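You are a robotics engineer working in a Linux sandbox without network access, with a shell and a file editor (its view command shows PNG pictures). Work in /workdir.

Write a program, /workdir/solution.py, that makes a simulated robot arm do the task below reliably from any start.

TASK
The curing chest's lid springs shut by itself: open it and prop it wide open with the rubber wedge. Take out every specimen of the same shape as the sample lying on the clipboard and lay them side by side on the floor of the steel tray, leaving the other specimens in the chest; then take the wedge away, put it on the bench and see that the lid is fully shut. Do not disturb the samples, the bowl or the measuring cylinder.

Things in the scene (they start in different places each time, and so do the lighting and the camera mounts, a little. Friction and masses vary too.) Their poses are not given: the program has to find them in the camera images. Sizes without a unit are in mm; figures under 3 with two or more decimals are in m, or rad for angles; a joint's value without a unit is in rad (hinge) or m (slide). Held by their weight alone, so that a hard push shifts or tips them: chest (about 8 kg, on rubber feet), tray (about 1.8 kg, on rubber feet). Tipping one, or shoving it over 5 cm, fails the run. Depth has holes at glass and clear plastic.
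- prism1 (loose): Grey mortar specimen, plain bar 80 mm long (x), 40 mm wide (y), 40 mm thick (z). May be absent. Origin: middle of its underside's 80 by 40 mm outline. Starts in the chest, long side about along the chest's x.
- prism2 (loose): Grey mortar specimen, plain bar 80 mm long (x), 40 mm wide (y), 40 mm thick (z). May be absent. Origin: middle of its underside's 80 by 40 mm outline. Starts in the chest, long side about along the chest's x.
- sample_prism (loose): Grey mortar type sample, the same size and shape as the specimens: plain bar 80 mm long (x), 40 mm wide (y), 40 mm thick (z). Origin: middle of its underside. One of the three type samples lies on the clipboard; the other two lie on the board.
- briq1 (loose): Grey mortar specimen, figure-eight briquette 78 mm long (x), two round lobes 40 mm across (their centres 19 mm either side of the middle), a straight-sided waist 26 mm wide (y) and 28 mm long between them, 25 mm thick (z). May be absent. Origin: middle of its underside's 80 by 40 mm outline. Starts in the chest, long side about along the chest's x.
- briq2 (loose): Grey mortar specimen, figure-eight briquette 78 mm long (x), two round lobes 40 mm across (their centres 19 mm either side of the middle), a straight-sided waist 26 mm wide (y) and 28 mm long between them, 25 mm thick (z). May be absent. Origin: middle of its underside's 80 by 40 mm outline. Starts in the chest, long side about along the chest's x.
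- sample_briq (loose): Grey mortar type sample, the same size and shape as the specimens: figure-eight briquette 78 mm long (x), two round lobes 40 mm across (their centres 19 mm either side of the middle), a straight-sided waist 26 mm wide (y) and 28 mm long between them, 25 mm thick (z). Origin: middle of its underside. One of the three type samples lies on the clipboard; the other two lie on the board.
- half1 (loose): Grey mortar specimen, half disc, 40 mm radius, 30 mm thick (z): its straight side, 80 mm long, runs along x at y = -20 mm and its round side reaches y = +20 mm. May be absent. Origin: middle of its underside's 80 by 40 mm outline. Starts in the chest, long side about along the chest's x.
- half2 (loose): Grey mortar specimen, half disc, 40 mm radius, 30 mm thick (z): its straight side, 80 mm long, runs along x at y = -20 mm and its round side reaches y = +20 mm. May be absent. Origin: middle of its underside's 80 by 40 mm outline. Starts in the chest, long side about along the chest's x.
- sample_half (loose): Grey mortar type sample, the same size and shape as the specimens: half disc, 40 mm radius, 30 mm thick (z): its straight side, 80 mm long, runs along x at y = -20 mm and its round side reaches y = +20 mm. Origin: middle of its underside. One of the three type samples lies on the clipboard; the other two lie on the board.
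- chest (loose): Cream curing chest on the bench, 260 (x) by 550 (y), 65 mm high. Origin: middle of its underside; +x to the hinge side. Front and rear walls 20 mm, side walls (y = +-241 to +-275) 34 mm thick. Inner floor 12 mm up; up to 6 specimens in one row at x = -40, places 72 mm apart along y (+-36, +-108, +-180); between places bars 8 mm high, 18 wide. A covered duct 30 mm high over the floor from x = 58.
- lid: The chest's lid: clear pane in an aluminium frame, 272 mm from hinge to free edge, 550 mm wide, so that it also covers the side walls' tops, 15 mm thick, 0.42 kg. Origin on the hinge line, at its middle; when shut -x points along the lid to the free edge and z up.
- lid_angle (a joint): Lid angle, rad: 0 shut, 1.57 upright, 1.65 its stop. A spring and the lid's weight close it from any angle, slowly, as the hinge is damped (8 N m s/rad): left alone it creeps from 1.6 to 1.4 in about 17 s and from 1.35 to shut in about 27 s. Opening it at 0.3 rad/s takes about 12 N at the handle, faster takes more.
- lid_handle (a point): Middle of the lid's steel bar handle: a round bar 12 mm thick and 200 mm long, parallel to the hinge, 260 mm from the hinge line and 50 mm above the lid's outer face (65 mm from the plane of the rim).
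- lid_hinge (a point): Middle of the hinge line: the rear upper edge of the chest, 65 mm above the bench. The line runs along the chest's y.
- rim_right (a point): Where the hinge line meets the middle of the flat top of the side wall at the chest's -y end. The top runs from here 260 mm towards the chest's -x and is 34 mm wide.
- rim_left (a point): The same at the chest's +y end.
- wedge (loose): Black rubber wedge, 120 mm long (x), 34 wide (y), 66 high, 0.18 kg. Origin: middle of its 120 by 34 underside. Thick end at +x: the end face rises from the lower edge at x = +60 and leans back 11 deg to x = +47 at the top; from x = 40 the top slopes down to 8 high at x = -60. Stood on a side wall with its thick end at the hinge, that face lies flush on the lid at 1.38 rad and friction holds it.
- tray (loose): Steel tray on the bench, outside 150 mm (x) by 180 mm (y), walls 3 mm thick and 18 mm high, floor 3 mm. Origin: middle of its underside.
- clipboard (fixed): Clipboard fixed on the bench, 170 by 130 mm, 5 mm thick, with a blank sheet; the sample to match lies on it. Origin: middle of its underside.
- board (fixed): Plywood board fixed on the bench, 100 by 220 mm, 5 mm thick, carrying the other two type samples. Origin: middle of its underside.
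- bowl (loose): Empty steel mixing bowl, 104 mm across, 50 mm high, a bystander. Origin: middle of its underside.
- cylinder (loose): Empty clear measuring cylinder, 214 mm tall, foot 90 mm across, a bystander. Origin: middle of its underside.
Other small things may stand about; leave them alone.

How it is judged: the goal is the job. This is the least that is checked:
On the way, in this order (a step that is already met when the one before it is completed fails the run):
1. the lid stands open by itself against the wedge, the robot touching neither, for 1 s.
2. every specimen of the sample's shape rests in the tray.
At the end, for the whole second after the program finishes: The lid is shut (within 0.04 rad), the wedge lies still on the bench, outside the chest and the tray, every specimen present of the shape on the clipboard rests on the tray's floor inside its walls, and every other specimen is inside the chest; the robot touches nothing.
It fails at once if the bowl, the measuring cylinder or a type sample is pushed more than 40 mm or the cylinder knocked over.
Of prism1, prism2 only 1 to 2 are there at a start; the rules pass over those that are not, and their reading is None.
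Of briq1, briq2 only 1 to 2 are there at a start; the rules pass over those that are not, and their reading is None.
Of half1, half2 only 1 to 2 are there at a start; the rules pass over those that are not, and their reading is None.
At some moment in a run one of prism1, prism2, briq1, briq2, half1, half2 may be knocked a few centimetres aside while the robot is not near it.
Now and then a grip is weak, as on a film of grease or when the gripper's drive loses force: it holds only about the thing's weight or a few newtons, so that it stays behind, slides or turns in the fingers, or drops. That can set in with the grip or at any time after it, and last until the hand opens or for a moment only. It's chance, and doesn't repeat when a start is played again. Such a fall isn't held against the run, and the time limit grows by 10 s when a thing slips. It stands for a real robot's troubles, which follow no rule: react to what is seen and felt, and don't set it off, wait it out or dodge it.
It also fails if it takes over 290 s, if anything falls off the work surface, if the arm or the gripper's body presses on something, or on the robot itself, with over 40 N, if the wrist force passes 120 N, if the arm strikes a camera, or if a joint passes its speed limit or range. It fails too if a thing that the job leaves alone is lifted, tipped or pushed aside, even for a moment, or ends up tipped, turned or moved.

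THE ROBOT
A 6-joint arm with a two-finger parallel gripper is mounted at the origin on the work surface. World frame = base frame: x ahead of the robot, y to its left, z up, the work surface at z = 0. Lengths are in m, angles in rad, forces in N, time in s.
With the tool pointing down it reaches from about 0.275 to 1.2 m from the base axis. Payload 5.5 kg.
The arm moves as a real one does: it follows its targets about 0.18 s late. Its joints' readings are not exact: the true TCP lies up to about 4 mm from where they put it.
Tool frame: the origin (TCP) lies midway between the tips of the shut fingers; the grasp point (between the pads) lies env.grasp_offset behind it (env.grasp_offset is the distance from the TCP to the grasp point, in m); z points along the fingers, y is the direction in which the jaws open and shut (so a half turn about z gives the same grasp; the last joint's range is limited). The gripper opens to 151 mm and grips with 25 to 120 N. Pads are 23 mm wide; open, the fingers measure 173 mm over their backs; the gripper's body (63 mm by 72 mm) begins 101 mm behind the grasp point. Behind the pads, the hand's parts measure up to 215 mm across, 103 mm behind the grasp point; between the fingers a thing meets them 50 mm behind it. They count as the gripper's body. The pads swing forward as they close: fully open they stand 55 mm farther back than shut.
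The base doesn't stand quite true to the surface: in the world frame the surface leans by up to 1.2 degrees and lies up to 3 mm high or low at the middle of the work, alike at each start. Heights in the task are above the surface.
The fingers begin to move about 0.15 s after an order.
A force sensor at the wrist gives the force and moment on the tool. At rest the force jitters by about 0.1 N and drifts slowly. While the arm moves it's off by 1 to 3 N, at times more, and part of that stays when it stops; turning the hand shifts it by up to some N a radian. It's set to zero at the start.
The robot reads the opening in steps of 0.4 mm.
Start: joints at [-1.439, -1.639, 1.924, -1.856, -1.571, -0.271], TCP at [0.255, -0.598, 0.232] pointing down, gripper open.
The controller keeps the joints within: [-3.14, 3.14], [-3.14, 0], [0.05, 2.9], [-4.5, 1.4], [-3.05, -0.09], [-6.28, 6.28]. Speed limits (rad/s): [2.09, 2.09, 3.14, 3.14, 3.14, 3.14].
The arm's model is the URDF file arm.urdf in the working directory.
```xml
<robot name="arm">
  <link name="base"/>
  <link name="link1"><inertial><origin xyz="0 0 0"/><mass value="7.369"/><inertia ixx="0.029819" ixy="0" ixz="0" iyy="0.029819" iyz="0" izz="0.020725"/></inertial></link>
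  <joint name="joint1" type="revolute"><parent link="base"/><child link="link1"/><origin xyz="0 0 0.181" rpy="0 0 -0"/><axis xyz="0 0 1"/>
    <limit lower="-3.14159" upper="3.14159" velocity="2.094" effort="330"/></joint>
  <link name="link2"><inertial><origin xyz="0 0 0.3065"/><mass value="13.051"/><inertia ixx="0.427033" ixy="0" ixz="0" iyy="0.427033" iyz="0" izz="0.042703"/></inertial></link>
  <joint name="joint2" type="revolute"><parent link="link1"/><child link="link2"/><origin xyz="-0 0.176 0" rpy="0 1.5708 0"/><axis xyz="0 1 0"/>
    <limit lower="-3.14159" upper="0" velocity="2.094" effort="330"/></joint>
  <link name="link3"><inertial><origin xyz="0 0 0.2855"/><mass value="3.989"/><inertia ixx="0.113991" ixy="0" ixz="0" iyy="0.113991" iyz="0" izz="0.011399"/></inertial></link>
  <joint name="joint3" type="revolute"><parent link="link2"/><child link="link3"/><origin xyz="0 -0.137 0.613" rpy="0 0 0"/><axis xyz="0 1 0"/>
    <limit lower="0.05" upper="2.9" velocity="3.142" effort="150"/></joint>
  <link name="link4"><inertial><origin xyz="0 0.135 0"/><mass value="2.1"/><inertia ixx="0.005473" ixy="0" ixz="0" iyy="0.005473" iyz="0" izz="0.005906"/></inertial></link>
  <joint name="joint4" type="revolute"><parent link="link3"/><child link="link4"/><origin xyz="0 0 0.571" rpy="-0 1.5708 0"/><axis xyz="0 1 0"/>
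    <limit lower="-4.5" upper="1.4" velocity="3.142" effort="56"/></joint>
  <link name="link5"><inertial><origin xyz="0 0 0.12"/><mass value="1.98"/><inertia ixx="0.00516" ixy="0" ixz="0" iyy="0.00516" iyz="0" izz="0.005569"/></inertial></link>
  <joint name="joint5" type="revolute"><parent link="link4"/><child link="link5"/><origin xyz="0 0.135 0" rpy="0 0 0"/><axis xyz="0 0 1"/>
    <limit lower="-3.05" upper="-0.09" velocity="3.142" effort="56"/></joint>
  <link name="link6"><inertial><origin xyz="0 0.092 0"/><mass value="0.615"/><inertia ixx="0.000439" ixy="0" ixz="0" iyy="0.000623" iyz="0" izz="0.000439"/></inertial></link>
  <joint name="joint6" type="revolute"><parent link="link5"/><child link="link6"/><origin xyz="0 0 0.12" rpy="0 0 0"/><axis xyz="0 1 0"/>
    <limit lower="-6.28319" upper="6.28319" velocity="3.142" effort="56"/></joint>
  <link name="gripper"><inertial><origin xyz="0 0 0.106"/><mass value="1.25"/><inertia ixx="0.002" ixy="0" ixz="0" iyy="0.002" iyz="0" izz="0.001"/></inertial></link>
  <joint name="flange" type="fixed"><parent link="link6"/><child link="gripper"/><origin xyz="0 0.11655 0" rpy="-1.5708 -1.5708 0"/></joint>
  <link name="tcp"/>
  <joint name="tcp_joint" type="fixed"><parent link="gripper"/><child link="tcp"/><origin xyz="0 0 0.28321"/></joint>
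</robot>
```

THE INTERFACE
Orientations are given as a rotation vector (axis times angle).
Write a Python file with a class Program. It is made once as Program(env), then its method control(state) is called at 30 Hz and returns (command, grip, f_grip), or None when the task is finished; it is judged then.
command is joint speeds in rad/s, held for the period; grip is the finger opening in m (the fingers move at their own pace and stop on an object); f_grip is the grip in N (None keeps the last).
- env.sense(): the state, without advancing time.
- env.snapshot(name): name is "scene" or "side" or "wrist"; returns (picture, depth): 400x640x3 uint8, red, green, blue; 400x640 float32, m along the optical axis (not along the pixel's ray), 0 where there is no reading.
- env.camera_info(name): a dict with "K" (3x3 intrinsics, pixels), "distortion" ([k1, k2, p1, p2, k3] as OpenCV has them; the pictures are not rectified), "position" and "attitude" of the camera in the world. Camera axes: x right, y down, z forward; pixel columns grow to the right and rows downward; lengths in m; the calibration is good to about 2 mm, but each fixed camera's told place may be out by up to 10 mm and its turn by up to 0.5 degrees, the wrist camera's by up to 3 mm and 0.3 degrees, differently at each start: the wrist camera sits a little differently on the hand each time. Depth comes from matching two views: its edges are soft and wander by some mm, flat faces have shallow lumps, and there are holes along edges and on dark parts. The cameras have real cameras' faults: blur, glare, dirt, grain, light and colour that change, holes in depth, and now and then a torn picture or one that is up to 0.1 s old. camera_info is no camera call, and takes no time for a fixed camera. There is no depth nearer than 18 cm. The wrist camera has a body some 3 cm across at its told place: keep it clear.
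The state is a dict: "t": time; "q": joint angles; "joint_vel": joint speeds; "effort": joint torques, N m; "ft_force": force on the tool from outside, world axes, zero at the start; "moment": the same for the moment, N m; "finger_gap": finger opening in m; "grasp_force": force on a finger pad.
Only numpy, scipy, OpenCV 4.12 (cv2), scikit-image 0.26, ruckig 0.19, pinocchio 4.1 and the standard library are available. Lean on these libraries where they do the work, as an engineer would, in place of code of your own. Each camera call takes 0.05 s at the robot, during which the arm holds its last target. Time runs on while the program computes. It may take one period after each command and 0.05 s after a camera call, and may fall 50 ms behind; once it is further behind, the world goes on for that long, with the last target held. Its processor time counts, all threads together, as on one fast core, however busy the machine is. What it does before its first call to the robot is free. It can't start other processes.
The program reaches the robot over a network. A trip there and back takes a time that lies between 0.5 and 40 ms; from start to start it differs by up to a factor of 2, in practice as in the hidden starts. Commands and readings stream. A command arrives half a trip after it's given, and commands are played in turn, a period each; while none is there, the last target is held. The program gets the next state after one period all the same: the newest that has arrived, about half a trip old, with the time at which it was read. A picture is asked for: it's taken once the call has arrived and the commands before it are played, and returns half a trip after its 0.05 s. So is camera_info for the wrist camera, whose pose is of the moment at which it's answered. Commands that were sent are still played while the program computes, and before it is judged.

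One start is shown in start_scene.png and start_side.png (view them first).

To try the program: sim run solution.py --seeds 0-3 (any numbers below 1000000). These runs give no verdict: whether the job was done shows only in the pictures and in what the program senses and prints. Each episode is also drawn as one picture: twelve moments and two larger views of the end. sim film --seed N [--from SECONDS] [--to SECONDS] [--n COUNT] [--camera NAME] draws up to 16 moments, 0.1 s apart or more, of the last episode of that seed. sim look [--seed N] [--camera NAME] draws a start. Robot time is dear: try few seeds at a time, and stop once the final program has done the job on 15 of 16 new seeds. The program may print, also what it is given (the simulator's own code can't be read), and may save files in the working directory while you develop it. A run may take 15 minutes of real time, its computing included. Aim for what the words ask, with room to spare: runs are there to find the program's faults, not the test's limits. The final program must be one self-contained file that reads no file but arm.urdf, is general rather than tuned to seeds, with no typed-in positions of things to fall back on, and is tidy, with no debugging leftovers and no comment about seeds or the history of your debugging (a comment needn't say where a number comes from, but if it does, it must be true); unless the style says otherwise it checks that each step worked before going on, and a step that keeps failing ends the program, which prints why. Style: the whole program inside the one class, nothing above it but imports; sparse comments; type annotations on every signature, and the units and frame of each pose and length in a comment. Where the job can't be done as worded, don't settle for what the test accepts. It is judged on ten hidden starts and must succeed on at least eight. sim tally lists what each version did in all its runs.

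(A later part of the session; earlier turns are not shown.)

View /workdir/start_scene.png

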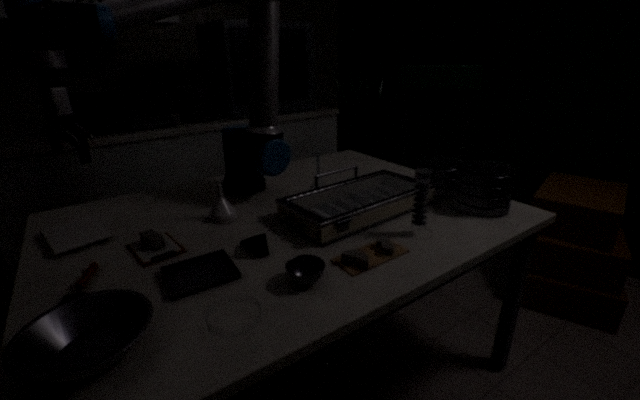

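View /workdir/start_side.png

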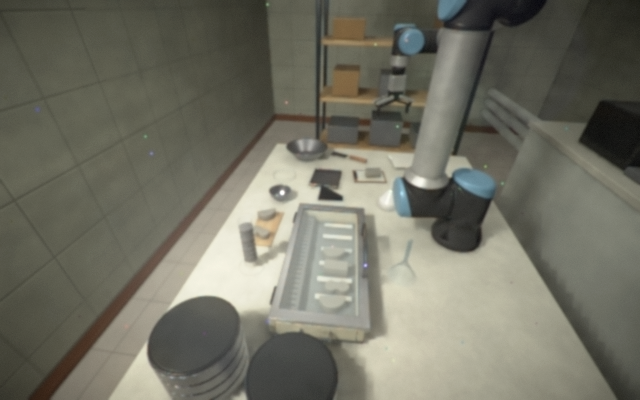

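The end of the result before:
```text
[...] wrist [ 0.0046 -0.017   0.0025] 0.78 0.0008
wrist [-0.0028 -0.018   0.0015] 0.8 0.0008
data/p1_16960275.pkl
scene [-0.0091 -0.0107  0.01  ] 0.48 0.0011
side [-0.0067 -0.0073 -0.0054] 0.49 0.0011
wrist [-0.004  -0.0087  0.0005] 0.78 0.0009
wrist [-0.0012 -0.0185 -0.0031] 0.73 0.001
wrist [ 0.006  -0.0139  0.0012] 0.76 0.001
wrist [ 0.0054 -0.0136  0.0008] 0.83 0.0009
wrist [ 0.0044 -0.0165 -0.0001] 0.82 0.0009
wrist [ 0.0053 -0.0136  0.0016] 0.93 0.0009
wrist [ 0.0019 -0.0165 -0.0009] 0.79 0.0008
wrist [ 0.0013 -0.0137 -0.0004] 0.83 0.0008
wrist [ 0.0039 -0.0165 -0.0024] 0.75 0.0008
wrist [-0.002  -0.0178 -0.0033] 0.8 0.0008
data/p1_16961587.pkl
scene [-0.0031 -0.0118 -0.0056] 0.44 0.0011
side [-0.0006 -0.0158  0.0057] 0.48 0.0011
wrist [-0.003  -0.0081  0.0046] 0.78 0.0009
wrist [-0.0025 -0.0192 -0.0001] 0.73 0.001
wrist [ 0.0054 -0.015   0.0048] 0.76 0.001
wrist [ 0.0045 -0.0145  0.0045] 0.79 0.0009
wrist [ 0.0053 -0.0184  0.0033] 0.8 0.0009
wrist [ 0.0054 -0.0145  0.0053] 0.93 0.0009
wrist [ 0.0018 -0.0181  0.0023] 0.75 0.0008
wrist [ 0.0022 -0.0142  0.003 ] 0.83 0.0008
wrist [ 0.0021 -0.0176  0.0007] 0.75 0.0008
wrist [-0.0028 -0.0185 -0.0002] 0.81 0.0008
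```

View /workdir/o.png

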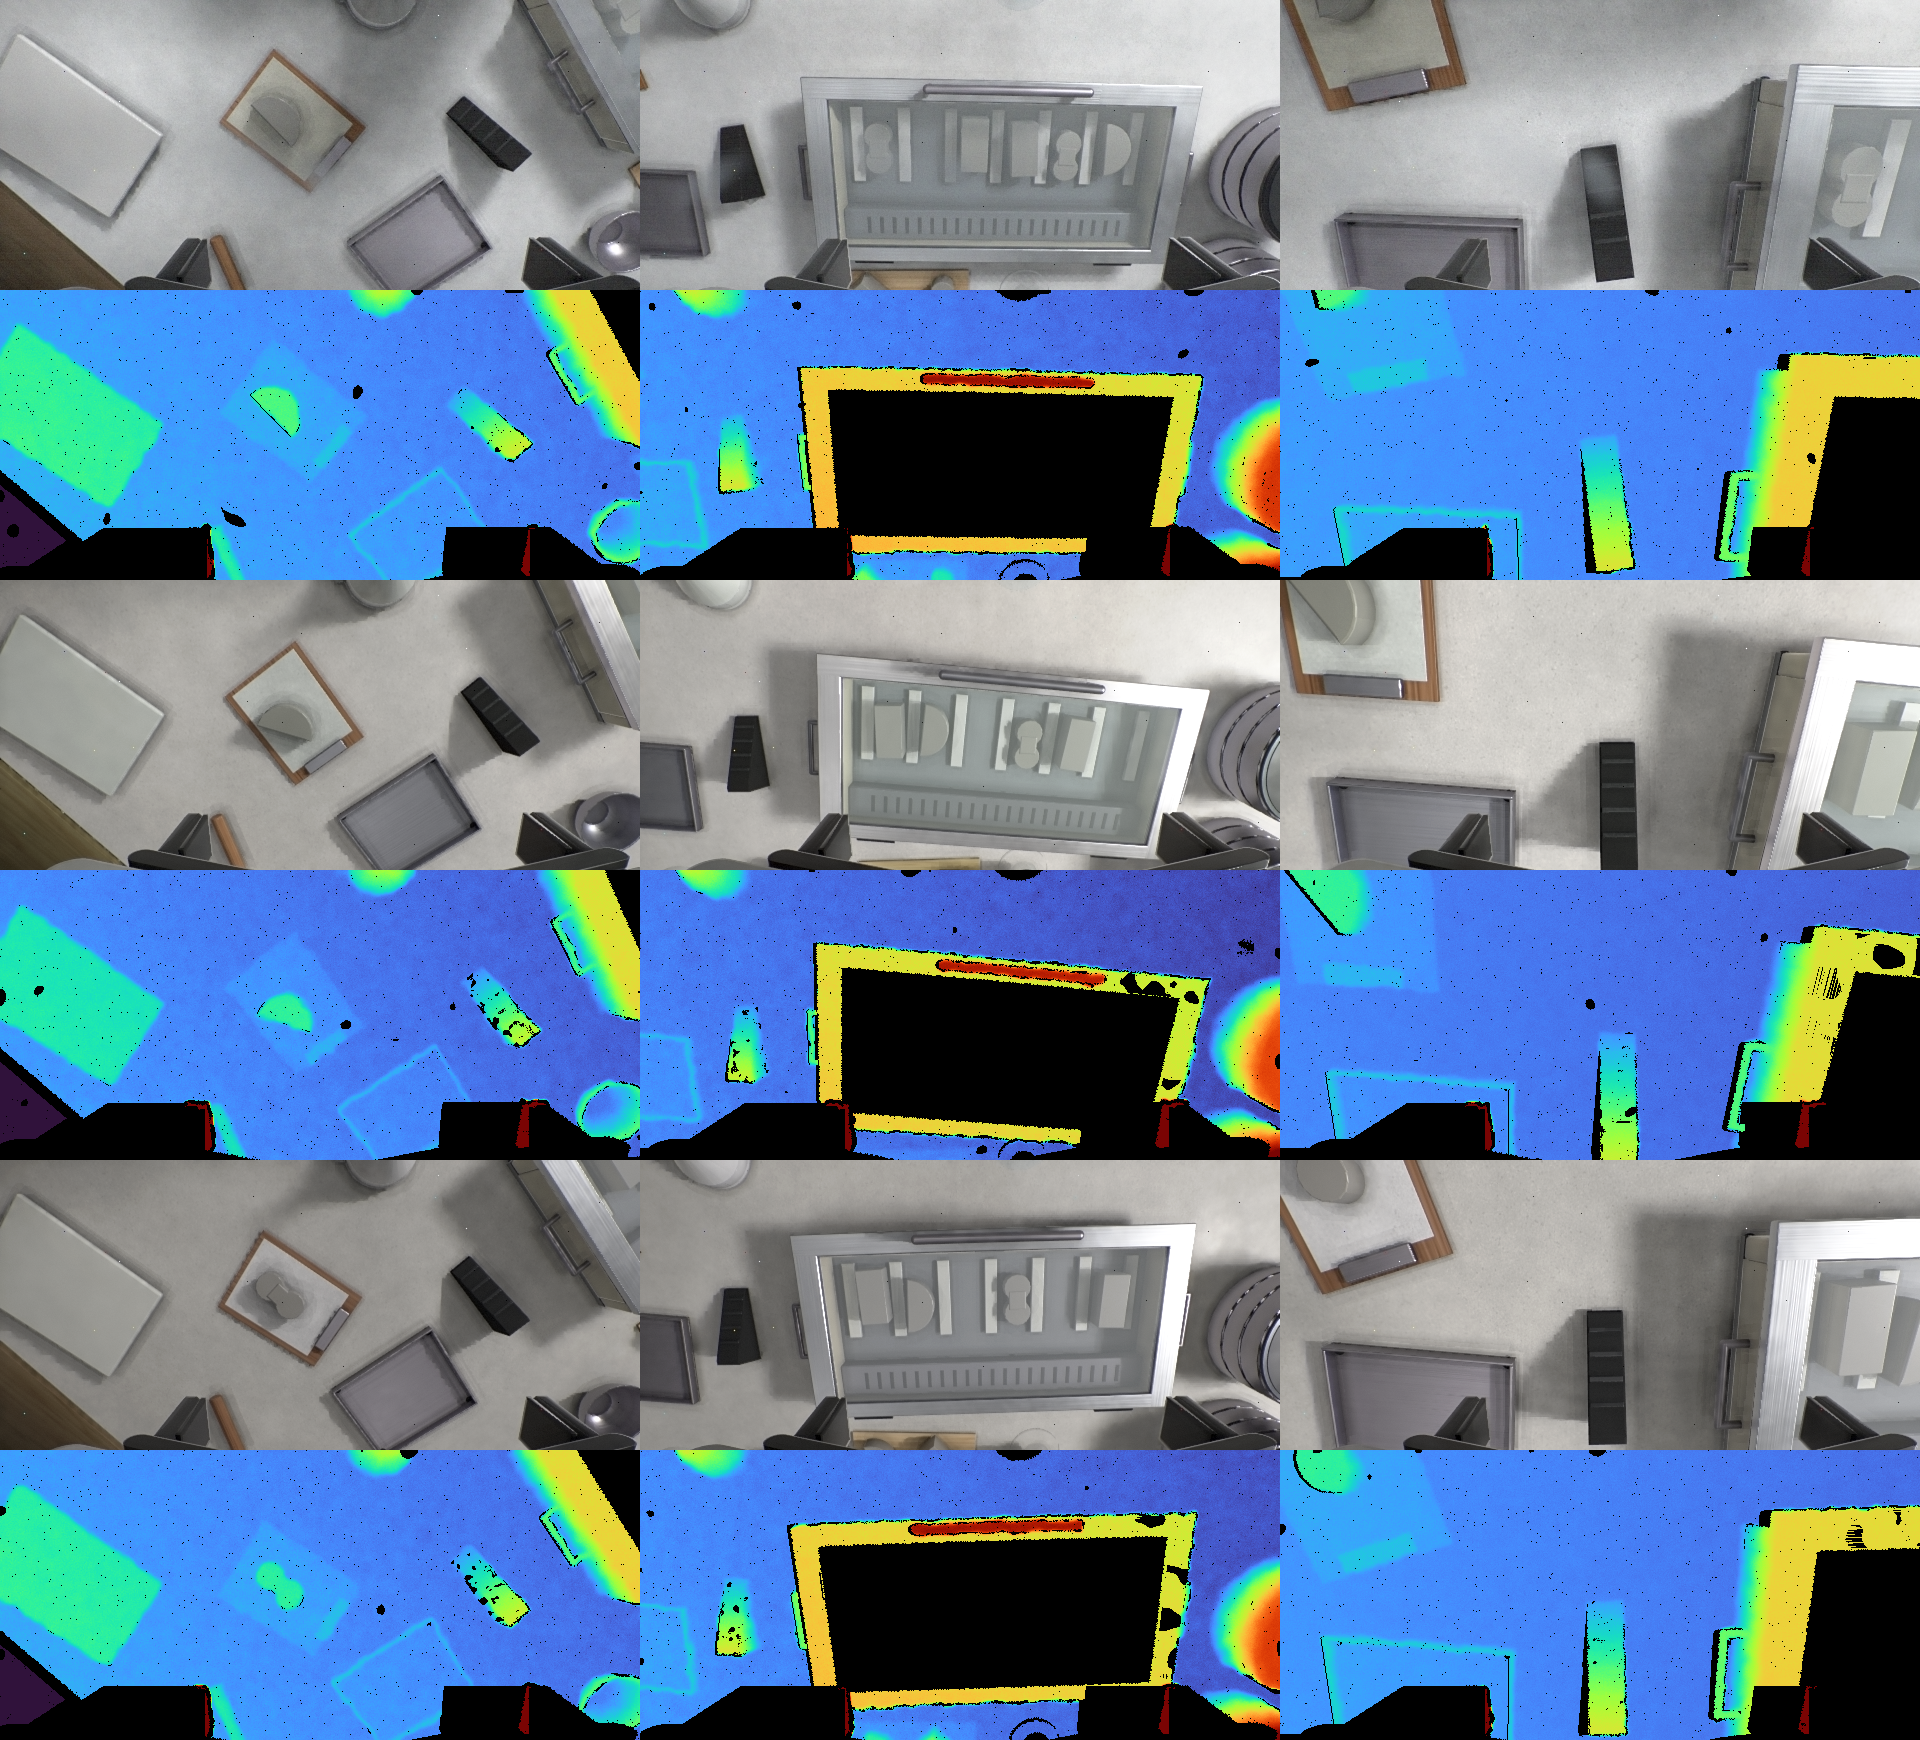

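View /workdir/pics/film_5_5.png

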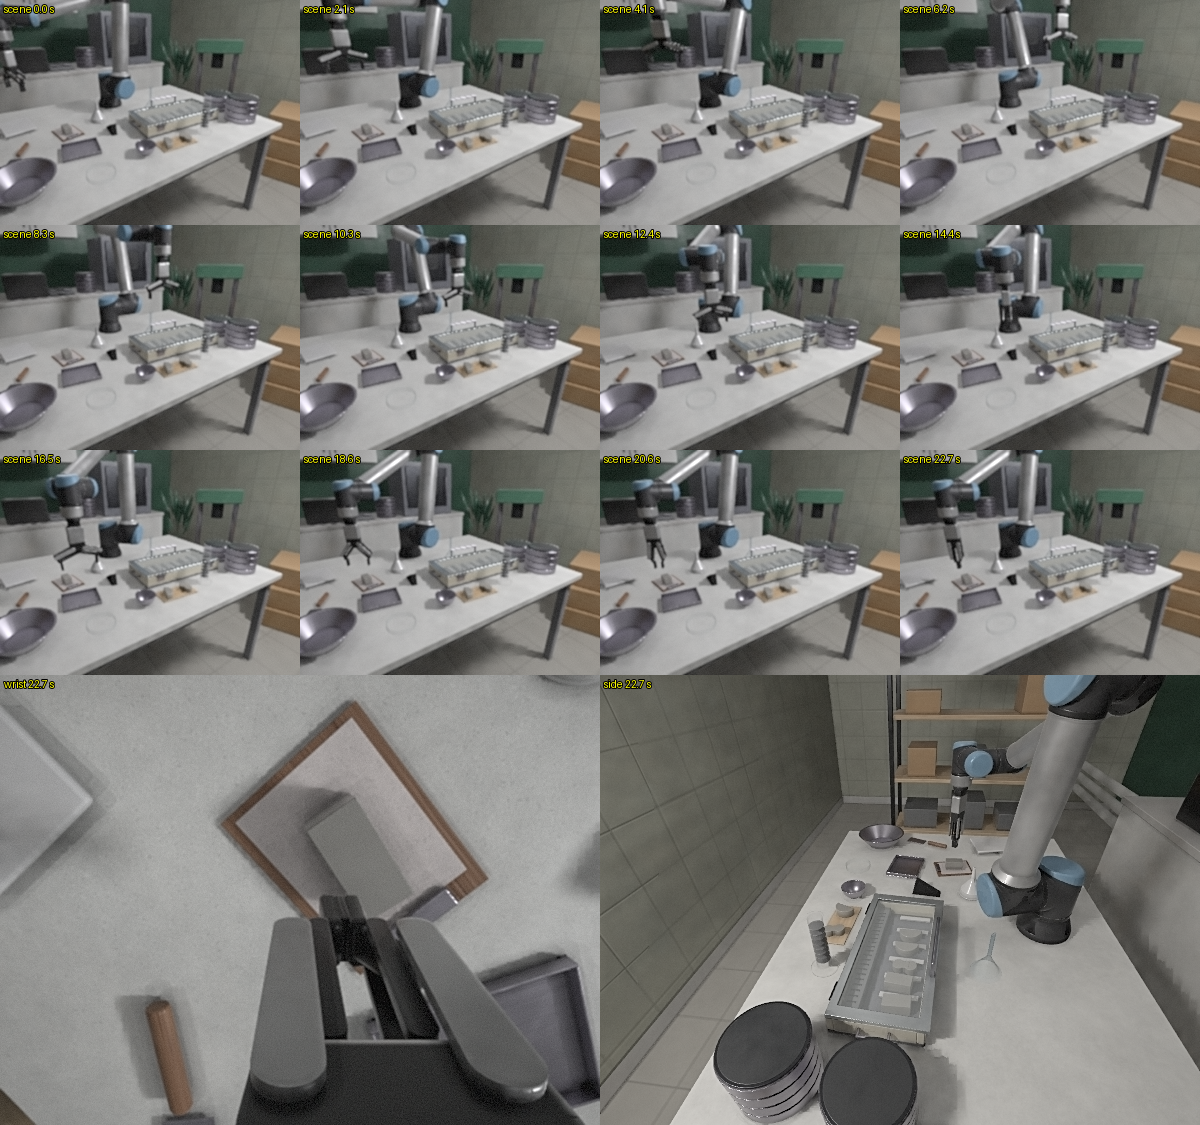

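```bash
cd /workdir; cat > solution.py <<'E'
from collections.abc import Generator, Sequence
from types import SimpleNamespace

import cv2
import numpy as np
import pinocchio as pin
from scipy import ndimage
from scipy.interpolate import CubicSpline
from scipy.optimize import least_squares, minimize
from scipy.spatial import ConvexHull
from scipy.spatial.transform import Rotation


class Program:
    # Units everywhere: m, rad, s, N. A pose is a 4x4 matrix. Poses and points are in the bench
    # frame (the base frame levelled so that the bench is z = 0) unless a comment names another.
    # Steps are generators that yield one joint target per control period.
    DT = 1 / 30
    OPEN = 0.151  # m between the pads
    LINK = 0.079  # m, radius on which the pads swing
    ABOVE_LID = 0.37  # m, bench frame: TCP height that clears the lid at any angle
    CARRY = 0.083  # m, bench frame: height of a carried thing's underside
    FLOOR, RIM, LID_TOP = 0.012, 0.065, 0.080  # m, chest frame heights
    HINGE = np.array([0.13, 0.0, 0.065])  # m, chest frame
    HANDLE = np.array([-0.26, 0.0, 0.065])  # m, lid frame
    LID_WIDE = 1.61
    TRAY_FLOOR, SLOT = 0.003, 0.036  # m, tray frame: floor height, |y| of the two places
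    THICKNESS = {"prism": 0.040, "briquette": 0.025, "half disc": 0.030}  # m
    # m, wedge frame: its corners, and the grasp point just above its centre of mass
    WEDGE = np.array([(x, y, z) for y in (-0.017, 0.017) for x, z in
                      ((-0.06, 0), (0.06, 0), (0.047, 0.066), (0.04, 0.066), (-0.06, 0.008))])
    WEDGE_GRASP = np.array([0.012, 0.0, 0.029])
    WEDGE_TILT = 0.40  # leans the hand away from the propped lid

    def __init__(self, env: object) -> None:
        cv2.setNumThreads(1)
        self.env = env
        self.model = pin.buildModelFromUrdf("arm.urdf")
        self.data = self.model.createData()
        self.tcp_id = self.model.getFrameId("tcp")
        self.wedge_faces = np.unique(ConvexHull(self.WEDGE).equations.round(6), axis=0)
        self.rays = {}
        self.bench = np.eye(4)  # pose of the bench frame in the base frame
        self.camera_shift = np.zeros(3)  # m, tool frame: correction of the wrist camera's place
        self.bench_points = []  # m, base frame
        self.chest = self.tray = self.wedge = self.wedge_home = None
        self.side_chest = None  # the chest's pose as the side camera sees it
        self.side = -1.0  # sign of y, chest frame, of the wall that takes the wedge
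        self.shape = None
        self.wanted = 1
        self.lid_at_rest = True
        self.state = env.sense()
        self.q = np.array(self.state["q"], float)
        self.grip, self.force = self.OPEN, 40.0
        self.job = self.run()

    def control(self, state: dict) -> tuple[np.ndarray, float, float] | None:
        self.state = state
        try:
            target = next(self.job)
        except StopIteration:
            return None
        except RuntimeError as error:
            self.say(f"giving up: {error}")
            return None
        limit = 0.8 * self.model.velocityLimit
        speed = np.clip((target - self.q) / self.DT, -limit, limit)
        self.q = self.q + speed * self.DT
        return speed, self.grip, self.force

    def say(self, text: str) -> None:
        print(f"{self.state['t']:5.1f} s  {text}")

    # ---- geometry

    @staticmethod
    def pose(position: Sequence[float], yaw: float = 0.0, pitch: float = 0.0, roll: float = 0.0) -> np.ndarray:
        pose = np.eye(4)
        pose[:3, :3] = pin.rpy.rpyToMatrix(float(roll), float(pitch), float(yaw))
        pose[:3, 3] = position
        return pose

    @staticmethod
    def out_of(frame: np.ndarray, points: Sequence) -> np.ndarray:
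        # points: m, given in the frame; the result is in its parent
        return np.asarray(points) @ frame[:3, :3].T + frame[:3, 3]

    @staticmethod
    def into(frame: np.ndarray, points: Sequence) -> np.ndarray:
        # points: m, given in the frame's parent; the result is in the frame
        return (np.asarray(points) - frame[:3, 3]) @ frame[:3, :3]

    @staticmethod
    def yaw(pose: np.ndarray) -> float:
        return float(np.arctan2(pose[1, 0], pose[0, 0]))

    @staticmethod
    def box(x: np.ndarray, y: np.ndarray, length: float, width: float) -> np.ndarray:
        # m outside a rectangle centred on the frame of x and y; negative inside
        return np.maximum(np.abs(x) - length / 2, np.abs(y) - width / 2)

    def outside(self, frame: np.ndarray, points: np.ndarray, length: float, width: float) -> np.ndarray:
        local = self.into(frame, points)
        return self.box(local[..., 0], local[..., 1], length, width)

    def facing(self, pose: np.ndarray, direction: np.ndarray) -> np.ndarray:
        # The pose or its half turn about z, whichever has x along the direction.
        return pose if pose[:2, 0] @ direction[:2] >= 0 else pose @ self.pose((0, 0, 0), np.pi)

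    def hand(self, position: Sequence[float], yaw: float = 0.0, tilt: float = 0.0) -> np.ndarray:
        # Tool pose pointing down, in the position's frame; camera and tilt are towards -x at yaw 0.
        return self.pose(position, yaw, np.pi - tilt)

    def raised(self, pose: np.ndarray, height: float) -> np.ndarray:
        return self.pose((0, 0, height)) @ pose

    def advanced(self, pose: np.ndarray, distance: float) -> np.ndarray:
        # distance: m along the pose's own z
        return pose @ self.pose((0, 0, distance))

    def setback(self, gap: float) -> float:
        # m, tool frame: how far the fingertips stand behind the TCP at this opening
        return self.LINK - np.sqrt(self.LINK ** 2 - (gap / 2) ** 2)

    def lid(self, angle: float) -> np.ndarray:
        return self.chest @ self.pose(self.HINGE, 0, angle)

    @staticmethod
    def creep(angle: float, duration: float) -> float:
        # The angle of the free lid after this time; matches the closing times in the task.
        for _ in range(20):
            angle -= (0.0085 + 0.066 * np.cos(angle)) * duration / 20
        return max(angle, 0.0)

    # ---- motion

    def tcp(self, q: np.ndarray | None = None) -> np.ndarray:
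        pin.framesForwardKinematics(self.model, self.data, self.q if q is None else np.asarray(q))
        return np.linalg.inv(self.bench) @ self.data.oMf[self.tcp_id].homogeneous

    def solve(self, pose: np.ndarray, q: np.ndarray) -> np.ndarray:
        goal = self.bench @ pose  # base frame
        for _ in range(60):
            pin.framesForwardKinematics(self.model, self.data, q)
            now = self.data.oMf[self.tcp_id]
            error = np.r_[goal[:3, 3] - now.translation, pin.log3(goal[:3, :3] @ now.rotation.T)]
            if np.linalg.norm(error) < 1e-5:
                if np.all((q > self.model.lowerPositionLimit + 0.03) & (q < self.model.upperPositionLimit - 0.03)):
                    return q
                break
            jacobian = pin.computeFrameJacobian(self.model, self.data, q, self.tcp_id, pin.LOCAL_WORLD_ALIGNED)
            step = jacobian.T @ np.linalg.solve(jacobian @ jacobian.T + 1e-6 * np.eye(6), error)
            q = q + step * min(1.0, 0.3 / np.abs(step).max())
        raise RuntimeError(f"the arm cannot reach {pose[:3, 3].round(3)}")

    def wait(self, duration: float) -> Generator:
        for _ in range(round(duration / self.DT)):
            yield self.q

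    def line(self, goal: np.ndarray) -> tuple[CubicSpline, float]:
        # Joint path over 0..1 of a straight move to the goal, and its length in m.
        start = self.tcp()
        turn = pin.log3(start[:3, :3].T @ goal[:3, :3])
        shift = goal[:3, 3] - start[:3, 3]
        shares = np.linspace(0, 1, 21)
        joints = [self.q]
        for share in shares[1:]:
            pose = self.pose(start[:3, 3] + share * shift)
            pose[:3, :3] = start[:3, :3] @ pin.exp3(share * turn)
            joints.append(self.solve(pose, joints[-1]))
        return CubicSpline(shares, joints), float(np.linalg.norm(shift))

    def play(self, joints: np.ndarray, limit: float) -> Generator:
        # Returns whether the wrist force changed by more than the limit, which stops the arm.
        before = np.array(self.state["ft_force"])
        for q in joints:
            if np.linalg.norm(self.state["ft_force"] - before) > limit:
                yield from np.linspace(self.q, self.state["q"], 4)[1:]
                yield from self.wait(0.3)
                return True
            yield q
        return False

    def move(self, goal: np.ndarray, speed: float = 0.35) -> Generator:
        path, length = self.line(goal)
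        sweep = (np.abs(path(path.x, 1)) / self.model.velocityLimit).max()
        duration = max(length / speed, 2.0 * np.sqrt(length), 3.0 * sweep, 1.6 * np.sqrt(sweep), self.DT)
        u = np.linspace(0, 1, int(duration / self.DT) + 2)[1:]
        if (yield from self.play(path(10 * u ** 3 - 15 * u ** 4 + 6 * u ** 5), 35.0)):
            raise RuntimeError(f"the hand ran into something near {self.tcp()[:3, 3].round(3)}")

    def feel(self, goal: np.ndarray, speed: float, limit: float) -> Generator:
        # Creeps towards the goal; returns whether it was stopped by a touch.
        yield from self.wait(0.3)
        path, length = self.line(goal)
        u = np.r_[np.linspace(0, 1, int(length / speed / self.DT) + 2), np.ones(7)]
        return (yield from self.play(path(u), limit))

    def travel(self, goal: np.ndarray, height: float, speed: float = 0.35) -> Generator:
        # Up, across with the TCP at this height or more, and down; low ways pass in front of the lid.
        start = self.tcp()
        way = [self.raised(pose, max(0.0, height - pose[2, 3])) for pose in (start, goal)]
        if self.chest is not None and min(way[0][2, 3], way[1][2, 3]) < self.ABOVE_LID - 0.001:
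            a, b = (self.into(self.chest, pose[:3, 3]) for pose in way)  # chest frame
            gate = self.side * 0.33  # m, chest frame y
            if (a[1] - gate) * (b[1] - gate) < 0:
                crossing = a + (b - a) * (gate - a[1]) / (b[1] - a[1])
                if crossing[0] > -0.03:
                    via = way[int(abs(b[1]) < abs(a[1]))].copy()
                    via[:3, 3] = self.out_of(self.chest, (-0.05, gate, crossing[2]))
                    way.insert(1, via)
        for pose in way + [goal]:
            if not np.allclose(pose, self.tcp(), atol=2e-4):
                yield from self.move(pose, speed)

    def fingers(self, gap: float, force: float = 40.0) -> Generator:
        self.grip, self.force = min(gap, self.OPEN), force
        gaps = []
        while len(gaps) < 75 and abs(self.state["finger_gap"] - self.grip) > 0.001:
            gaps.append(self.state["finger_gap"])
            if len(gaps) > 14 and np.ptp(gaps[-6:]) < 0.0005:
                break
            yield self.q

    def holding(self, least: float) -> bool:
        # least: m, the narrowest opening that still has the thing in it
        return self.state["finger_gap"] > least

    # ---- seeing

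    def view(self, name: str = "wrist") -> SimpleNamespace:
        # points: m, bench frame, per pixel, NaN without a reading; camera: its pose.
        picture, depth = self.env.snapshot(name)
        info = self.env.camera_info(name)
        if name not in self.rays:
            pixels = np.dstack(np.meshgrid(np.arange(640.0), np.arange(400.0))).reshape(-1, 1, 2)
            flat = cv2.undistortPoints(pixels, info["K"], info["distortion"]).reshape(400, 640, 2)
            self.rays[name] = np.dstack([flat, np.ones((400, 640))])
        camera = self.pose(info["position"])
        camera[:3, :3] = Rotation.from_rotvec(info["attitude"]).as_matrix()
        camera = np.linalg.inv(self.bench) @ camera
        clear = np.ones(depth.shape, bool)
        if name == "wrist":
            camera[:3, 3] += self.tcp()[:3, :3] @ self.camera_shift
            clear[265:] = clear[220:, :230] = clear[220:, 500:] = False  # the open hand
        points = self.out_of(camera, self.rays[name] * np.where(clear & (depth > 0), depth, np.nan)[..., None])
        ground = points[::4, ::4][np.abs(points[::4, ::4, 2]) < 0.035]
        if self.chest is not None:
            ground[self.outside(self.chest, ground, 0.26, 0.55) < 0, 2] -= self.FLOOR
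        if self.tray is not None:
            ground[self.outside(self.tray, ground, 0.15, 0.18) < 0, 2] -= self.TRAY_FLOOR
        if len(ground) > 300:
            plane, ground = self.fit_plane(ground)
            points[..., 2] -= points[..., :2] @ plane[:2] + plane[2]
            camera[2, 3] -= ground[:, 2].mean()
        return SimpleNamespace(points=points, ground=ground, camera=camera, info=info, clear=clear,
                               grey=cv2.medianBlur(cv2.cvtColor(picture, cv2.COLOR_RGB2GRAY), 3))

    @staticmethod
    def fit_plane(points: np.ndarray) -> tuple[np.ndarray, np.ndarray]:
        # (a, b, c) of the dominant plane z = a x + b y + c, in the points' frame, and the points on it.
        design = np.c_[points[:, :2], np.ones(len(points))]
        plane = np.array([0, 0, np.median(points[:, 2])])
        for band in (0.012, 0.006, 0.004, 0.003, 0.002, 0.002):
            error = np.abs(points[:, 2] - design @ plane)
            near = error <= max(band, np.percentile(error, 25))
            plane = np.linalg.lstsq(design[near], points[near, 2], rcond=None)[0]
        return plane, points[near]

    def level(self, view: SimpleNamespace) -> None:
        self.bench_points.append(self.out_of(self.bench, view.ground))
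        (a, b, c), _ = self.fit_plane(np.vstack(self.bench_points))
        self.bench = self.pose((0, 0, c), 0, -np.arctan(a), np.arctan(b))

    def look(self, target: np.ndarray, yaw: float, distance: float = 0.38, tilt: float = 0.0) -> Generator:
        # Shows the target in the part of the picture that the hand leaves free, distance m from the camera.
        seen_at = np.array([0.087 - 0.158 * distance, -0.02, distance - 0.224])  # m, tool frame
        goal = self.hand(target, yaw, tilt) @ self.pose(-seen_at)
        if self.lid_at_rest and self.tcp()[2, 3] > 0.1:
            self.grip = self.OPEN
        yield from self.travel(goal, 0.15 if self.lid_at_rest else min(goal[2, 3], self.ABOVE_LID))
        yield from self.fingers(self.OPEN)
        yield from self.wait(0.4)
        return self.view()

    @staticmethod
    def chart(views: Sequence[SimpleNamespace], frame: np.ndarray, size: Sequence[float],
              cell: float) -> SimpleNamespace:
        # Height map (m, NaN where unseen) of a size[0] by size[1] m patch centred on the frame.
        shape = np.round(np.array(size) / cell).astype(int)
        corner = frame @ Program.pose((*(-(shape - 1) * cell / 2), -frame[2, 3]))  # pose of cell (0, 0)
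        points = Program.into(corner, np.vstack([view.points[view.points[..., 2] < 0.15] for view in views]))
        index = np.round(points[:, :2] / cell).astype(int)
        within = np.all((index >= 0) & (index < shape), axis=1)
        z = np.full(shape, -np.inf)
        np.maximum.at(z, tuple(index[within].T), points[within, 2])
        z[np.isinf(z)] = np.nan
        cells = Program.out_of(corner, np.dstack([*np.indices(shape) * cell, np.zeros(shape)]))
        return SimpleNamespace(z=z, corner=corner, cell=cell, cells=cells)

    def outline(self, name: str, x: np.ndarray, y: np.ndarray) -> np.ndarray:
        # m outside a specimen's outline, for x and y in its own frame
        if name == "prism":
            return self.box(x, y, 0.08, 0.04)
        if name == "briquette":
            return np.minimum(np.hypot(np.abs(x) - 0.019, y) - 0.02, self.box(x, y, 0.028, 0.026))
        return np.maximum(np.hypot(x, y + 0.02) - 0.04, -0.02 - y)

    def pattern(self, name: str, x: np.ndarray, y: np.ndarray) -> np.ndarray:
        # Matched filter for a thing, for x and y in m in its own frame.
        if name == "tray":
            edge = np.abs(self.box(x, y, 0.147, 0.177)) - 0.004
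        elif name == "lid":
            edge = self.box(x, y, 0.272, 0.55)
            edge = np.where(edge < -0.024, np.inf, edge)
        elif name == "clipboard":
            edge = self.box(x, y, 0.17, 0.13)
            edge = np.where(edge < -0.03, np.inf, edge)
        else:
            edge = self.outline(name, x, y)
        inner, outer = edge < 0, (edge >= 0) & (edge < 0.012)
        return (inner / inner.sum() - outer / outer.sum()).astype(np.float32)

    def match(self, name: str, chart: SimpleNamespace, image: np.ndarray,
              yaws: np.ndarray) -> tuple[float, np.ndarray]:
        # Best score (1 is perfect) and pose of a thing in a 0..1 image; yaws are in the chart's frame.
        reach = int({"lid": 0.33, "tray": 0.14, "clipboard": 0.125}.get(name, 0.062) / chart.cell)
        x, y = np.mgrid[-reach:reach + 1, -reach:reach + 1] * chart.cell
        image = cv2.GaussianBlur(image.astype(np.float32), (0, 0), 0.8)
        padded = np.pad(image, reach)
        found = []
        for yaw in yaws:
            c, s = np.cos(yaw), np.sin(yaw)
            scores = cv2.matchTemplate(padded, self.pattern(name, c * x + s * y, c * y - s * x), cv2.TM_CCORR)
            found.append((scores.max(), *np.unravel_index(scores.argmax(), scores.shape), yaw * reach))
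        x, y = x + chart.cell / 2, y + chart.cell / 2
        weights = self.pattern(name, x * 1.0001, y * 1.0001)
        used = weights != 0
        i, j, weights = x[used] / chart.cell, y[used] / chart.cell, weights[used]

        def cost(guess: np.ndarray) -> float:
            c, s = np.cos(guess[2] / reach), np.sin(guess[2] / reach)
            where = [guess[0] + c * i - s * j, guess[1] + s * i + c * j]
            return -float(weights @ ndimage.map_coordinates(image, where, order=1))

        start = np.array(max(found)[1:], float)
        best = minimize(cost, start, method="Nelder-Mead",
                        options={"initial_simplex": start + np.eye(4, 3), "xatol": 0.05})
        return -best.fun, chart.corner @ self.pose((*best.x[:2] * chart.cell, 0), best.x[2] / reach)

    def find(self, name: str, view: SimpleNamespace, near: np.ndarray | None = None) -> tuple[float, np.ndarray]:
        # Score and pose of the shut lid, the tray or the clipboard: near a pose, or anywhere in reach.
        if near is None:
            chart = self.chart([view], self.pose((0.55, 0, 0)), (0.9, 1.6), 0.005)
            yaws = np.arange(0, np.pi, 0.05 if name == "lid" else 0.09)
        else:
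            chart = self.chart([view], near, (0.38, 0.66) if name == "lid" else (0.26, 0.28), 0.002)
            yaws = np.linspace(-0.06, 0.06, 5)
        unseen = np.isnan(chart.z)
        z = chart.z[tuple(ndimage.distance_transform_edt(unseen, return_distances=False, return_indices=True))]
        if name == "lid":
            image = np.abs(z - self.LID_TOP) < 0.008
        elif name == "tray":
            image = np.clip((ndimage.white_tophat(z, round(0.025 / chart.cell) | 1) - 0.002) / 0.006, 0, 1) * (z < 0.025)
        else:
            image = (z > 0.003) & (z < 0.016)
        score, pose = self.match(name, chart, image * ~ndimage.binary_erosion(unseen, iterations=3), yaws)
        return score, self.facing(pose, pose[:3, 3] if near is None else near[:3, 0])

    def lid_angle(self, view: SimpleNamespace | None = None) -> float:
        # From a wrist view, or else from the side camera.
        chest = self.side_chest if view is None else self.chest
        for _ in range(4):
            seen = view or self.view("side")
            points = self.into(chest, seen.points[seen.points[..., 2] > self.RIM + 0.008]) - self.HINGE
            eye = self.into(chest, seen.camera[:3, 3]) - self.HINGE  # chest axes, from the hinge
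            radius = np.hypot(points[:, 0], points[:, 2])
            rails = (radius > 0.14) & (radius < 0.265) & (np.abs(points[:, 1]) < 0.272) & (np.abs(points[:, 1]) > 0.12)
            rails &= (radius > 0.24) | (np.abs(points[:, 1]) > 0.243)
            angles, radius = np.arctan2(points[rails, 2], -points[rails, 0]), radius[rails]
            counts, edges = np.histogram(angles, np.arange(0, 1.75, 0.01))
            near = np.abs(angles - edges[ndimage.gaussian_filter1d(counts * 1.0, 2).argmax()]) < 0.06
            if near.sum() > 40:
                outer_face = np.median(angles[near]) < np.arctan2(eye[2], -eye[0])
                return float(np.median(angles[near] - outer_face * 0.015 / radius[near]))
        raise RuntimeError("the lid cannot be seen")

    def find_wedge(self, view: SimpleNamespace) -> np.ndarray | None:
        z = view.points[..., 2]
        ground = view.grey[np.abs(z) < 0.003]
        dark = view.clear & (view.grey < 0.42 * np.percentile(ground if len(ground) > 500 else view.grey, 70))
        labels, count = ndimage.label(ndimage.binary_opening(ndimage.binary_closing(dark), np.ones((5, 5))))
        best_score, best = 0.6, None
        for label in np.flatnonzero(np.bincount(labels.ravel())[1:] > 400) + 1:
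            blob = labels == label
            points = view.points[blob & (z > 0.008)]
            if len(points) < 100 or np.percentile(points[:, 2], 90) < 0.027:
                continue
            if np.linalg.norm(np.subtract(*np.percentile(points[:, :2], [90, 10], axis=0))) < 0.15:
                score, pose = self.fit_wedge(view, blob & ~(z < 0.003), points[::len(points) // 300 + 1])
                if score > best_score:
                    best_score, best = score, pose
        return best

    def fit_wedge(self, view: SimpleNamespace, blob: np.ndarray, points: np.ndarray) -> tuple[float, np.ndarray]:
        # Fits the wedge to a dark blob's outline and depth points, starting from each face it can rest on.
        rim = np.argwhere(blob & ~ndimage.binary_erosion(ndimage.binary_fill_holes(blob)))[:, ::-1]
        compass = np.array([(np.cos(a), np.sin(a)) for a in np.arange(0, 2 * np.pi, np.pi / 24)]).T
        extent = (rim @ compass).max(axis=0) + 0.5
        middle = points.mean(axis=0)
        pixel = np.linalg.norm(middle - view.camera[:3, 3]) / view.info["K"][0, 0]  # m per pixel

        def corners(pose: np.ndarray) -> np.ndarray:
            local = self.into(view.camera, self.out_of(pose, self.WEDGE))
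            return cv2.projectPoints(local, np.zeros(3), np.zeros(3), view.info["K"], view.info["distortion"])[0][:, 0]

        def gaps(pose: np.ndarray) -> np.ndarray:
            return (self.into(pose, points) @ self.wedge_faces[:, :3].T + self.wedge_faces[:, 3]).max(axis=1)

        def shifted(change: np.ndarray, start: np.ndarray) -> np.ndarray:
            return self.pose(middle + change[:3], *change[3:] * 20) @ self.pose(-middle) @ start

        def errors(change: np.ndarray, start: np.ndarray) -> np.ndarray:
            pose = shifted(change, start)
            return np.r_[gaps(pose) / 2, ((corners(pose) @ compass).max(axis=0) - extent) * pixel, 4 * change[4:]]

        best_score, best = -1.0, np.eye(4)
        for face in sorted(self.wedge_faces[:, :3].tolist(), key=np.array([0, 0, 1]).dot):
            rest = np.eye(4)
            rest[:3, :3] = Rotation.align_vectors([0, 0, -1], face)[0].as_matrix()
            starts = [self.pose(middle - (0, 0, 0.017), yaw) @ rest @ self.pose((-0.008, 0, -0.023))
                      for yaw in np.arange(0, 2 * np.pi, 0.26)]
            for k in np.argsort([np.abs(errors(np.zeros(6), start)).sum() for start in starts])[:2]:
                fit = least_squares(errors, np.zeros(6), args=(starts[k],), loss="soft_l1", f_scale=0.001,
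                                    x_scale=0.01, max_nfev=25)
                pose = shifted(fit.x, starts[k])
                drawn = np.zeros(blob.shape, np.uint8)
                cv2.fillConvexPoly(drawn, cv2.convexHull(corners(pose).round().astype(np.int32)), 1)
                score = (drawn & blob).sum() / (drawn | blob).sum() * np.mean(np.abs(gaps(pose)) < 0.004)
                if score > best_score:
                    best_score, best = score, pose
            if best_score > 0.82:
                break
        return best_score, best

    def find_specimens(self, chart: SimpleNamespace, region: np.ndarray, floor: float) -> list[SimpleNamespace]:
        # Things standing on a floor (m high) in a region of the chart. shape is None when not recognised;
        # pose is at the middle of the underside; top is its height, size its length and width in m.
        unseen = np.isnan(chart.z)
        z = np.where(unseen, floor, chart.z)
        z = ndimage.median_filter(np.where(unseen, ndimage.grey_closing(z, 7), z), 3)
        high = ndimage.binary_opening(region & (z > floor + 0.017), iterations=2)
        faces, count = ndimage.label(ndimage.binary_opening(high & (ndimage.morphological_gradient(z, 3) < 0.0035)))
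        area = chart.cell ** 2
        things = []
        for label in range(1, count + 1):
            core = faces == label
            while core.sum() * area > 0.0011:
                plane, _ = self.fit_plane(np.c_[chart.cells[core][:, :2], z[core]])
                level = np.abs(z - chart.cells[..., :2] @ plane[:2] - plane[2]) < 0.006
                face = ndimage.binary_dilation(core, iterations=3, mask=level & high)
                thing = self.recognise(chart, face, float(np.median(z[core])), floor)
                if thing is None:
                    break
                thing.lean = float(np.hypot(*plane[:2]))
                things.append(thing)
                core, high = core & ~thing.mask, high & ~thing.mask
        rest, count = ndimage.label(ndimage.binary_opening(high, iterations=3))
        for label in range(1, count + 1):
            blob = rest == label
            centre, size, turn = cv2.minAreaRect((chart.cells[blob][:, :2] * 1000).astype(np.float32))
            if blob.sum() * area > 0.0008 and 18 < min(size) < 65 and max(size) < 105:
                top = float(np.percentile(z[blob], 80))
                pose = self.pose((centre[0] / 1000, centre[1] / 1000, floor), np.radians(turn + 90 * (size[0] < size[1])))
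                things.append(SimpleNamespace(shape=None, score=0.0, pose=pose, top=top, lean=1.0,
                                              size=(max(size) / 1000, min(size) / 1000),
                                              mask=ndimage.binary_dilation(blob, iterations=3)))
        return things

    def recognise(self, chart: SimpleNamespace, face: np.ndarray, top: float, floor: float) -> SimpleNamespace | None:
        window = ndimage.find_objects(ndimage.binary_dilation(face, iterations=3).astype(int))[0]
        corner = chart.corner @ self.pose((window[0].start * chart.cell, window[1].start * chart.cell, 0))
        patch = SimpleNamespace(corner=corner, cell=chart.cell)
        best = None
        for shape, thickness in self.THICKNESS.items():
            lift = top - floor - thickness
            if lift < -0.005:
                continue
            yaws = np.arange(0, 2 * np.pi if shape == "half disc" else np.pi, np.pi / 12)
            score, pose = self.match(shape, patch, face[window], yaws)
            score -= 0.04 * (abs(lift) > 0.003)
            if score > (best.score if best else 0.68):
                local = self.into(pose, chart.cells)
                best = SimpleNamespace(shape=shape, score=score, pose=self.raised(pose, top - thickness), top=top,
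                                       size=(0.08, 0.04), mask=self.outline(shape, local[..., 0], local[..., 1]) < 0.004)
        return best
E
cat > dev/off.py <<'E'
import sys,time; sys.path.insert(0,'.')
from u import *
from solution import Program
class Env:
    grasp_offset=.018
    def set(s,v): s.v=v
    def sense(s): return s.v[3]
    def snapshot(s,n): return s.v[1]
    def camera_info(s,n): return s.v[2]
def P(T): return None if T is None else np.r_[T[:3,3]*1000,np.degrees(pin.rpy.matrixToRpy(T[:3,:3].copy())[::-1])].round(1)
def mk(v):
    e=Env();e.set(v)
    if not hasattr(Program,'run'): Program.run=lambda s:None
    p=Program(e)
    def view(v):
        e.set(v);p.q=v[3]['q'];return p.view(v[0])
    return p,view
E
cat > dev/a3.py <<'E'
from off import *
for f in sorted(glob.glob('data/p1*')):
    V,L=pickle.load(open(f,'rb'));p,view=mk(V[2]);print(f)
    for i in (3,4,8): p.level(view(V[i]))
    def T(n,fn):
        t=time.process_time();r=fn();print('  %-12s %.2fs'%(n,time.process_time()-t),*( (round(r[0],2),P(r[1])) if isinstance(r,tuple) else (P(r),)));return r
    s=view(V[1]);_,l=T('lid side',lambda:p.find('lid',s));p.side_chest=l@p.pose((.006,0,0));t=time.time();print('  ang',p.lid_angle(),time.time()-t)
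    for i in (4,5): v=view(V[i]);_,l2=T('lid',lambda:p.find('lid',v,l))
    q=p.into(l2@p.pose((.006,0,0)),v.points);h=q[(q[...,2]>.125)&(abs(q[...,1])<.2)&(q[...,0]<0)];print('  handle',np.percentile(h,[2,50,98],axis=0).T.ravel())
    p.chest=l2@p.pose((.006,0,0));print('  ang',p.lid_angle(v));p.chest=None
    v=view(V[3]);_,t=T('tray',lambda:p.find('tray',v));_,c=T('clip',lambda:p.find('clipboard',v))
    v=view(V[5]);T('no tray',lambda:p.find('tray',v));T('no clip',lambda:p.find('clipboard',v))
    v=view(V[10]);T('tray',lambda:p.find('tray',v,t));T('no clip',lambda:p.find('clipboard',v))
    fw=p.fit_wedge
    def g(*a):
        r=fw(*a);print('      sc',round(r[0],2),end='');return r
    p.fit_wedge=g
    for i in (3,4,7,8,9): v=view(V[i]);T('wedge',lambda:p.find_wedge(v))
    print('  funnel',np.nanmax(v.points[:200,500:,2]))
    for i in (3,11):
        v=view(V[i]);t=time.time();ch=p.chart([v],c,(.2,.2),.002)
        for th in p.find_specimens(ch,p.outside(c,ch.cells,.17,.13)<.005,.005): print('  ',th.shape,round(th.score,2),P(th.pose),th.lean,time.time()-t)
E
python3 dev/a3.py
```

```text
data/p1_16956967.pkl
  lid side     0.54s 0.65 [527.3 242.1   0.   -2.6   0.    0. ]
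  ang -0.01605413328622396 0.01823902130126953
  lid          0.37s 0.57 [525.2 238.2   0.   -2.6   0.    0. ]
  lid          0.22s 0.53 [525.2 238.5   0.   -2.6   0.    0. ]
  handle [-0.1383 -0.1334 -0.1288 -0.0984 -0.0076  0.0995  0.1256  0.1303  0.1326]
  ang -0.017923971077620733
  tray         0.30s 0.29 [ 558.7 -383.9    0.    -6.8    0.     0. ]
  clip         0.31s 0.64 [ 329.6 -401.9    0.    12.3   -0.     0. ]
  no tray      0.21s 0.05 [ 579.5 -160.1    0.     0.4   -0.     0. ]
  no clip      0.11s 0.16 [ 457.2 -169.3    0.   -18.8    0.     0. ]
  tray         0.25s 0.64 [ 559.6 -383.7    0.    -7.5    0.     0. ]
  no clip      0.34s 0.46 [ 560.6 -412.1    0.    -4.2    0.     0. ]
      sc 0.92      sc 0.3  wedge        0.82s [ 445.  -174.6   -0.    -5.7    0.2    0.4]
      sc 0.94      sc 0.36  wedge        0.73s [ 447.7 -174.4   -0.1   -5.4   -0.    -2. ]
      sc 0.82  wedge        0.09s [ 446.6 -172.4   -1.1   -6.     0.1   -0.3]
      sc 0.11      sc 0.96  wedge        0.67s [ 445.  -174.7    0.    -5.1   -0.2    0. ]
      sc 0.93  wedge        0.08s [ 444.3 -176.1   -0.1   -5.1   -0.1    0.2]
  funnel 0.11279455773949255
   prism 0.88 [ 326.7 -404.3    5.1 -176.7    0.     0. ] 0.011527852049309362 0.11378145217895508
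   prism 0.9 [ 326.4 -403.9    6.  -175.1    0.     0. ] 0.004494372152000458 0.12493515014648438
data/p1_16959847.pkl
  lid side     0.54s 0.63 [514.7 222.    0.   -2.2   0.    0. ]
  ang -0.02043958498253603 0.019235610961914062
  lid          0.35s 0.61 [518.5 211.2   0.   -1.1   0.    0. ]
  lid          0.23s 0.55 [517.6 211.6   0.   -1.2   0.    0. ]
  handle [-0.1372 -0.1324 -0.1278 -0.0998 -0.0006  0.0995  0.1257  0.1303  0.1326]
  ang -0.018569853063230935
  tray         0.31s 0.28 [ 590. -375.    0.   -0.    0.    0.]
  clip         0.31s 0.6 [ 313.7 -403.9    0.    11.5   -0.     0. ]
  no tray      0.21s 0.05 [ 485. -175.    0.  -90.    0.    0.]
  no clip      0.11s 0.17 [535.1 589.9   0.    0.   -0.    0. ]
  tray         0.25s 0.44 [ 589.6 -373.8    0.    -2.5    0.     0. ]
  no clip      0.34s 0.47 [ 580. -360.    0.  -90.    0.    0.]
      sc 0.94  wedge        0.17s [ 502.3 -199.1   -0.3    7.8    0.2   -0.1]
      sc 0.89      sc 0.17      sc 0.52  wedge        1.26s [ 509.3 -196.1    0.     6.4   -0.1   -0.5]
      sc 0.26  wedge        0.62s None
      sc 0.23      sc 0.53  wedge        1.13s None
      sc 0.76  wedge        0.44s [ 495.5 -197.7   38.5    8.2  -29.7 -177.4]
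  funnel 0.11141413614394921
   half disc 0.86 [ 292.5 -404.8    5.4    5.6   -0.     0. ] 0.00794213582176647 0.08865618705749512
   half disc 0.89 [ 293.6 -402.8    5.8    2.9   -0.     0. ] 0.0033412166429121998 0.09714007377624512
data/p1_16960275.pkl
  lid side     0.55s 0.59 [528.  223.3   0.   -5.8   0.    0. ]
  ang -0.02052659228803378 0.01724696159362793
  lid          0.37s 0.54 [531.5 220.7   0.   -5.    0.    0. ]
  lid          0.22s 0.5 [529.9 218.9   0.   -5.2   0.    0. ]
  handle [-0.1362 -0.1315 -0.1269 -0.0964 -0.0054  0.1002  0.1258  0.1305  0.1326]
  ang -0.018232714700411615
  tray         0.29s 0.26 [ 576.3 -386.4    0.    -5.     0.     0. ]
  clip         0.33s 0.59 [ 331.4 -413.8    0.    -3.4    0.     0. ]
  no tray      0.21s 0.07 [ 505. -165.    0.  -90.    0.    0.]
  no clip      0.12s 0.15 [531.2 600.9   0.   -6.6   0.    0. ]
  tray         0.30s 0.45 [ 578.5 -384.6    0.    -5.     0.     0. ]
  no clip      0.33s 0.51 [ 580.1 -416.2    0.    -6.     0.     0. ]
      sc 0.94  wedge        0.17s [ 519.5 -187.9   -0.3    0.1   -0.1    0.1]
      sc 0.92  wedge        0.07s [ 526.9 -187.6   -0.2    0.6   -0.2   -0.2]
  wedge        0.02s None
      sc 0.09      sc 0.79  wedge        0.98s [ 494.4 -186.7   27.1   -0.4  -30.6 -179.4]
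      sc 0.96  wedge        0.08s [ 520.9 -185.8    0.4   -0.2   -0.2    0.2]
  funnel 0.11622124458640597
   half disc 0.85 [ 324.9 -421.6    5.2   31.1   -0.     0. ] 0.04715068089922032 0.0864865779876709
   half disc 0.89 [ 324.1 -419.5    5.8   33.    -0.     0. ] 0.007776168980087546 0.09448671340942383
data/p1_16961587.pkl
  lid side     0.54s 0.65 [503.5 212.1   0.    1.5  -0.    0. ]
  ang -0.015836464324649482 0.018149375915527344
  lid          0.38s 0.62 [501.7 202.1   0.    1.5  -0.    0. ]
  lid          0.26s 0.56 [501.7 202.1   0.    1.5  -0.    0. ]
  handle [-0.1375 -0.1327 -0.1281 -0.0978 -0.0023  0.0993  0.1256  0.1303  0.1325]
  ang -0.018792929593706986
  tray         0.30s 0.3 [ 560.  -384.9    0.    -4.4    0.     0. ]
  clip         0.33s 0.6 [ 329.7 -424.8    0.    16.2   -0.     0. ]
  no tray      0.20s 0.06 [539.  613.4   0.   -3.    0.    0. ]
  no clip      0.11s 0.17 [ 514.7 -168.1    0.    71.3   -0.     0. ]
  tray         0.32s 0.62 [ 562.2 -383.1    0.    -4.5    0.     0. ]
  no clip      0.34s 0.5 [ 563.7 -406.7    0.    -8.2    0.     0. ]
      sc 0.93  wedge        0.16s [ 507.4 -198.9   -0.5    0.5    0.     0.1]
      sc 0.93  wedge        0.07s [ 513.7 -198.3    0.     0.6    0.    -0.3]
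      sc 0.39  wedge        0.66s None
      sc 0.09      sc 0.84      sc 0.15  wedge        1.24s [ 497.2 -197.9   -7.1    0.8   -0.4   -0.1]
      sc 0.95      sc 0.13  wedge        0.65s [ 508.7 -196.9    0.2    0.5   -0.1    0.1]
  funnel 0.11266067229994241
   briquette 0.86 [ 312.1 -425.7    5.4 -175.3    0.     0. ] 0.03907024361435034 0.08428645133972168
   briquette 0.88 [ 312.1 -424.4    5.9 -173.3    0.     0. ] 0.003932125309704405 0.09706711769104004
```

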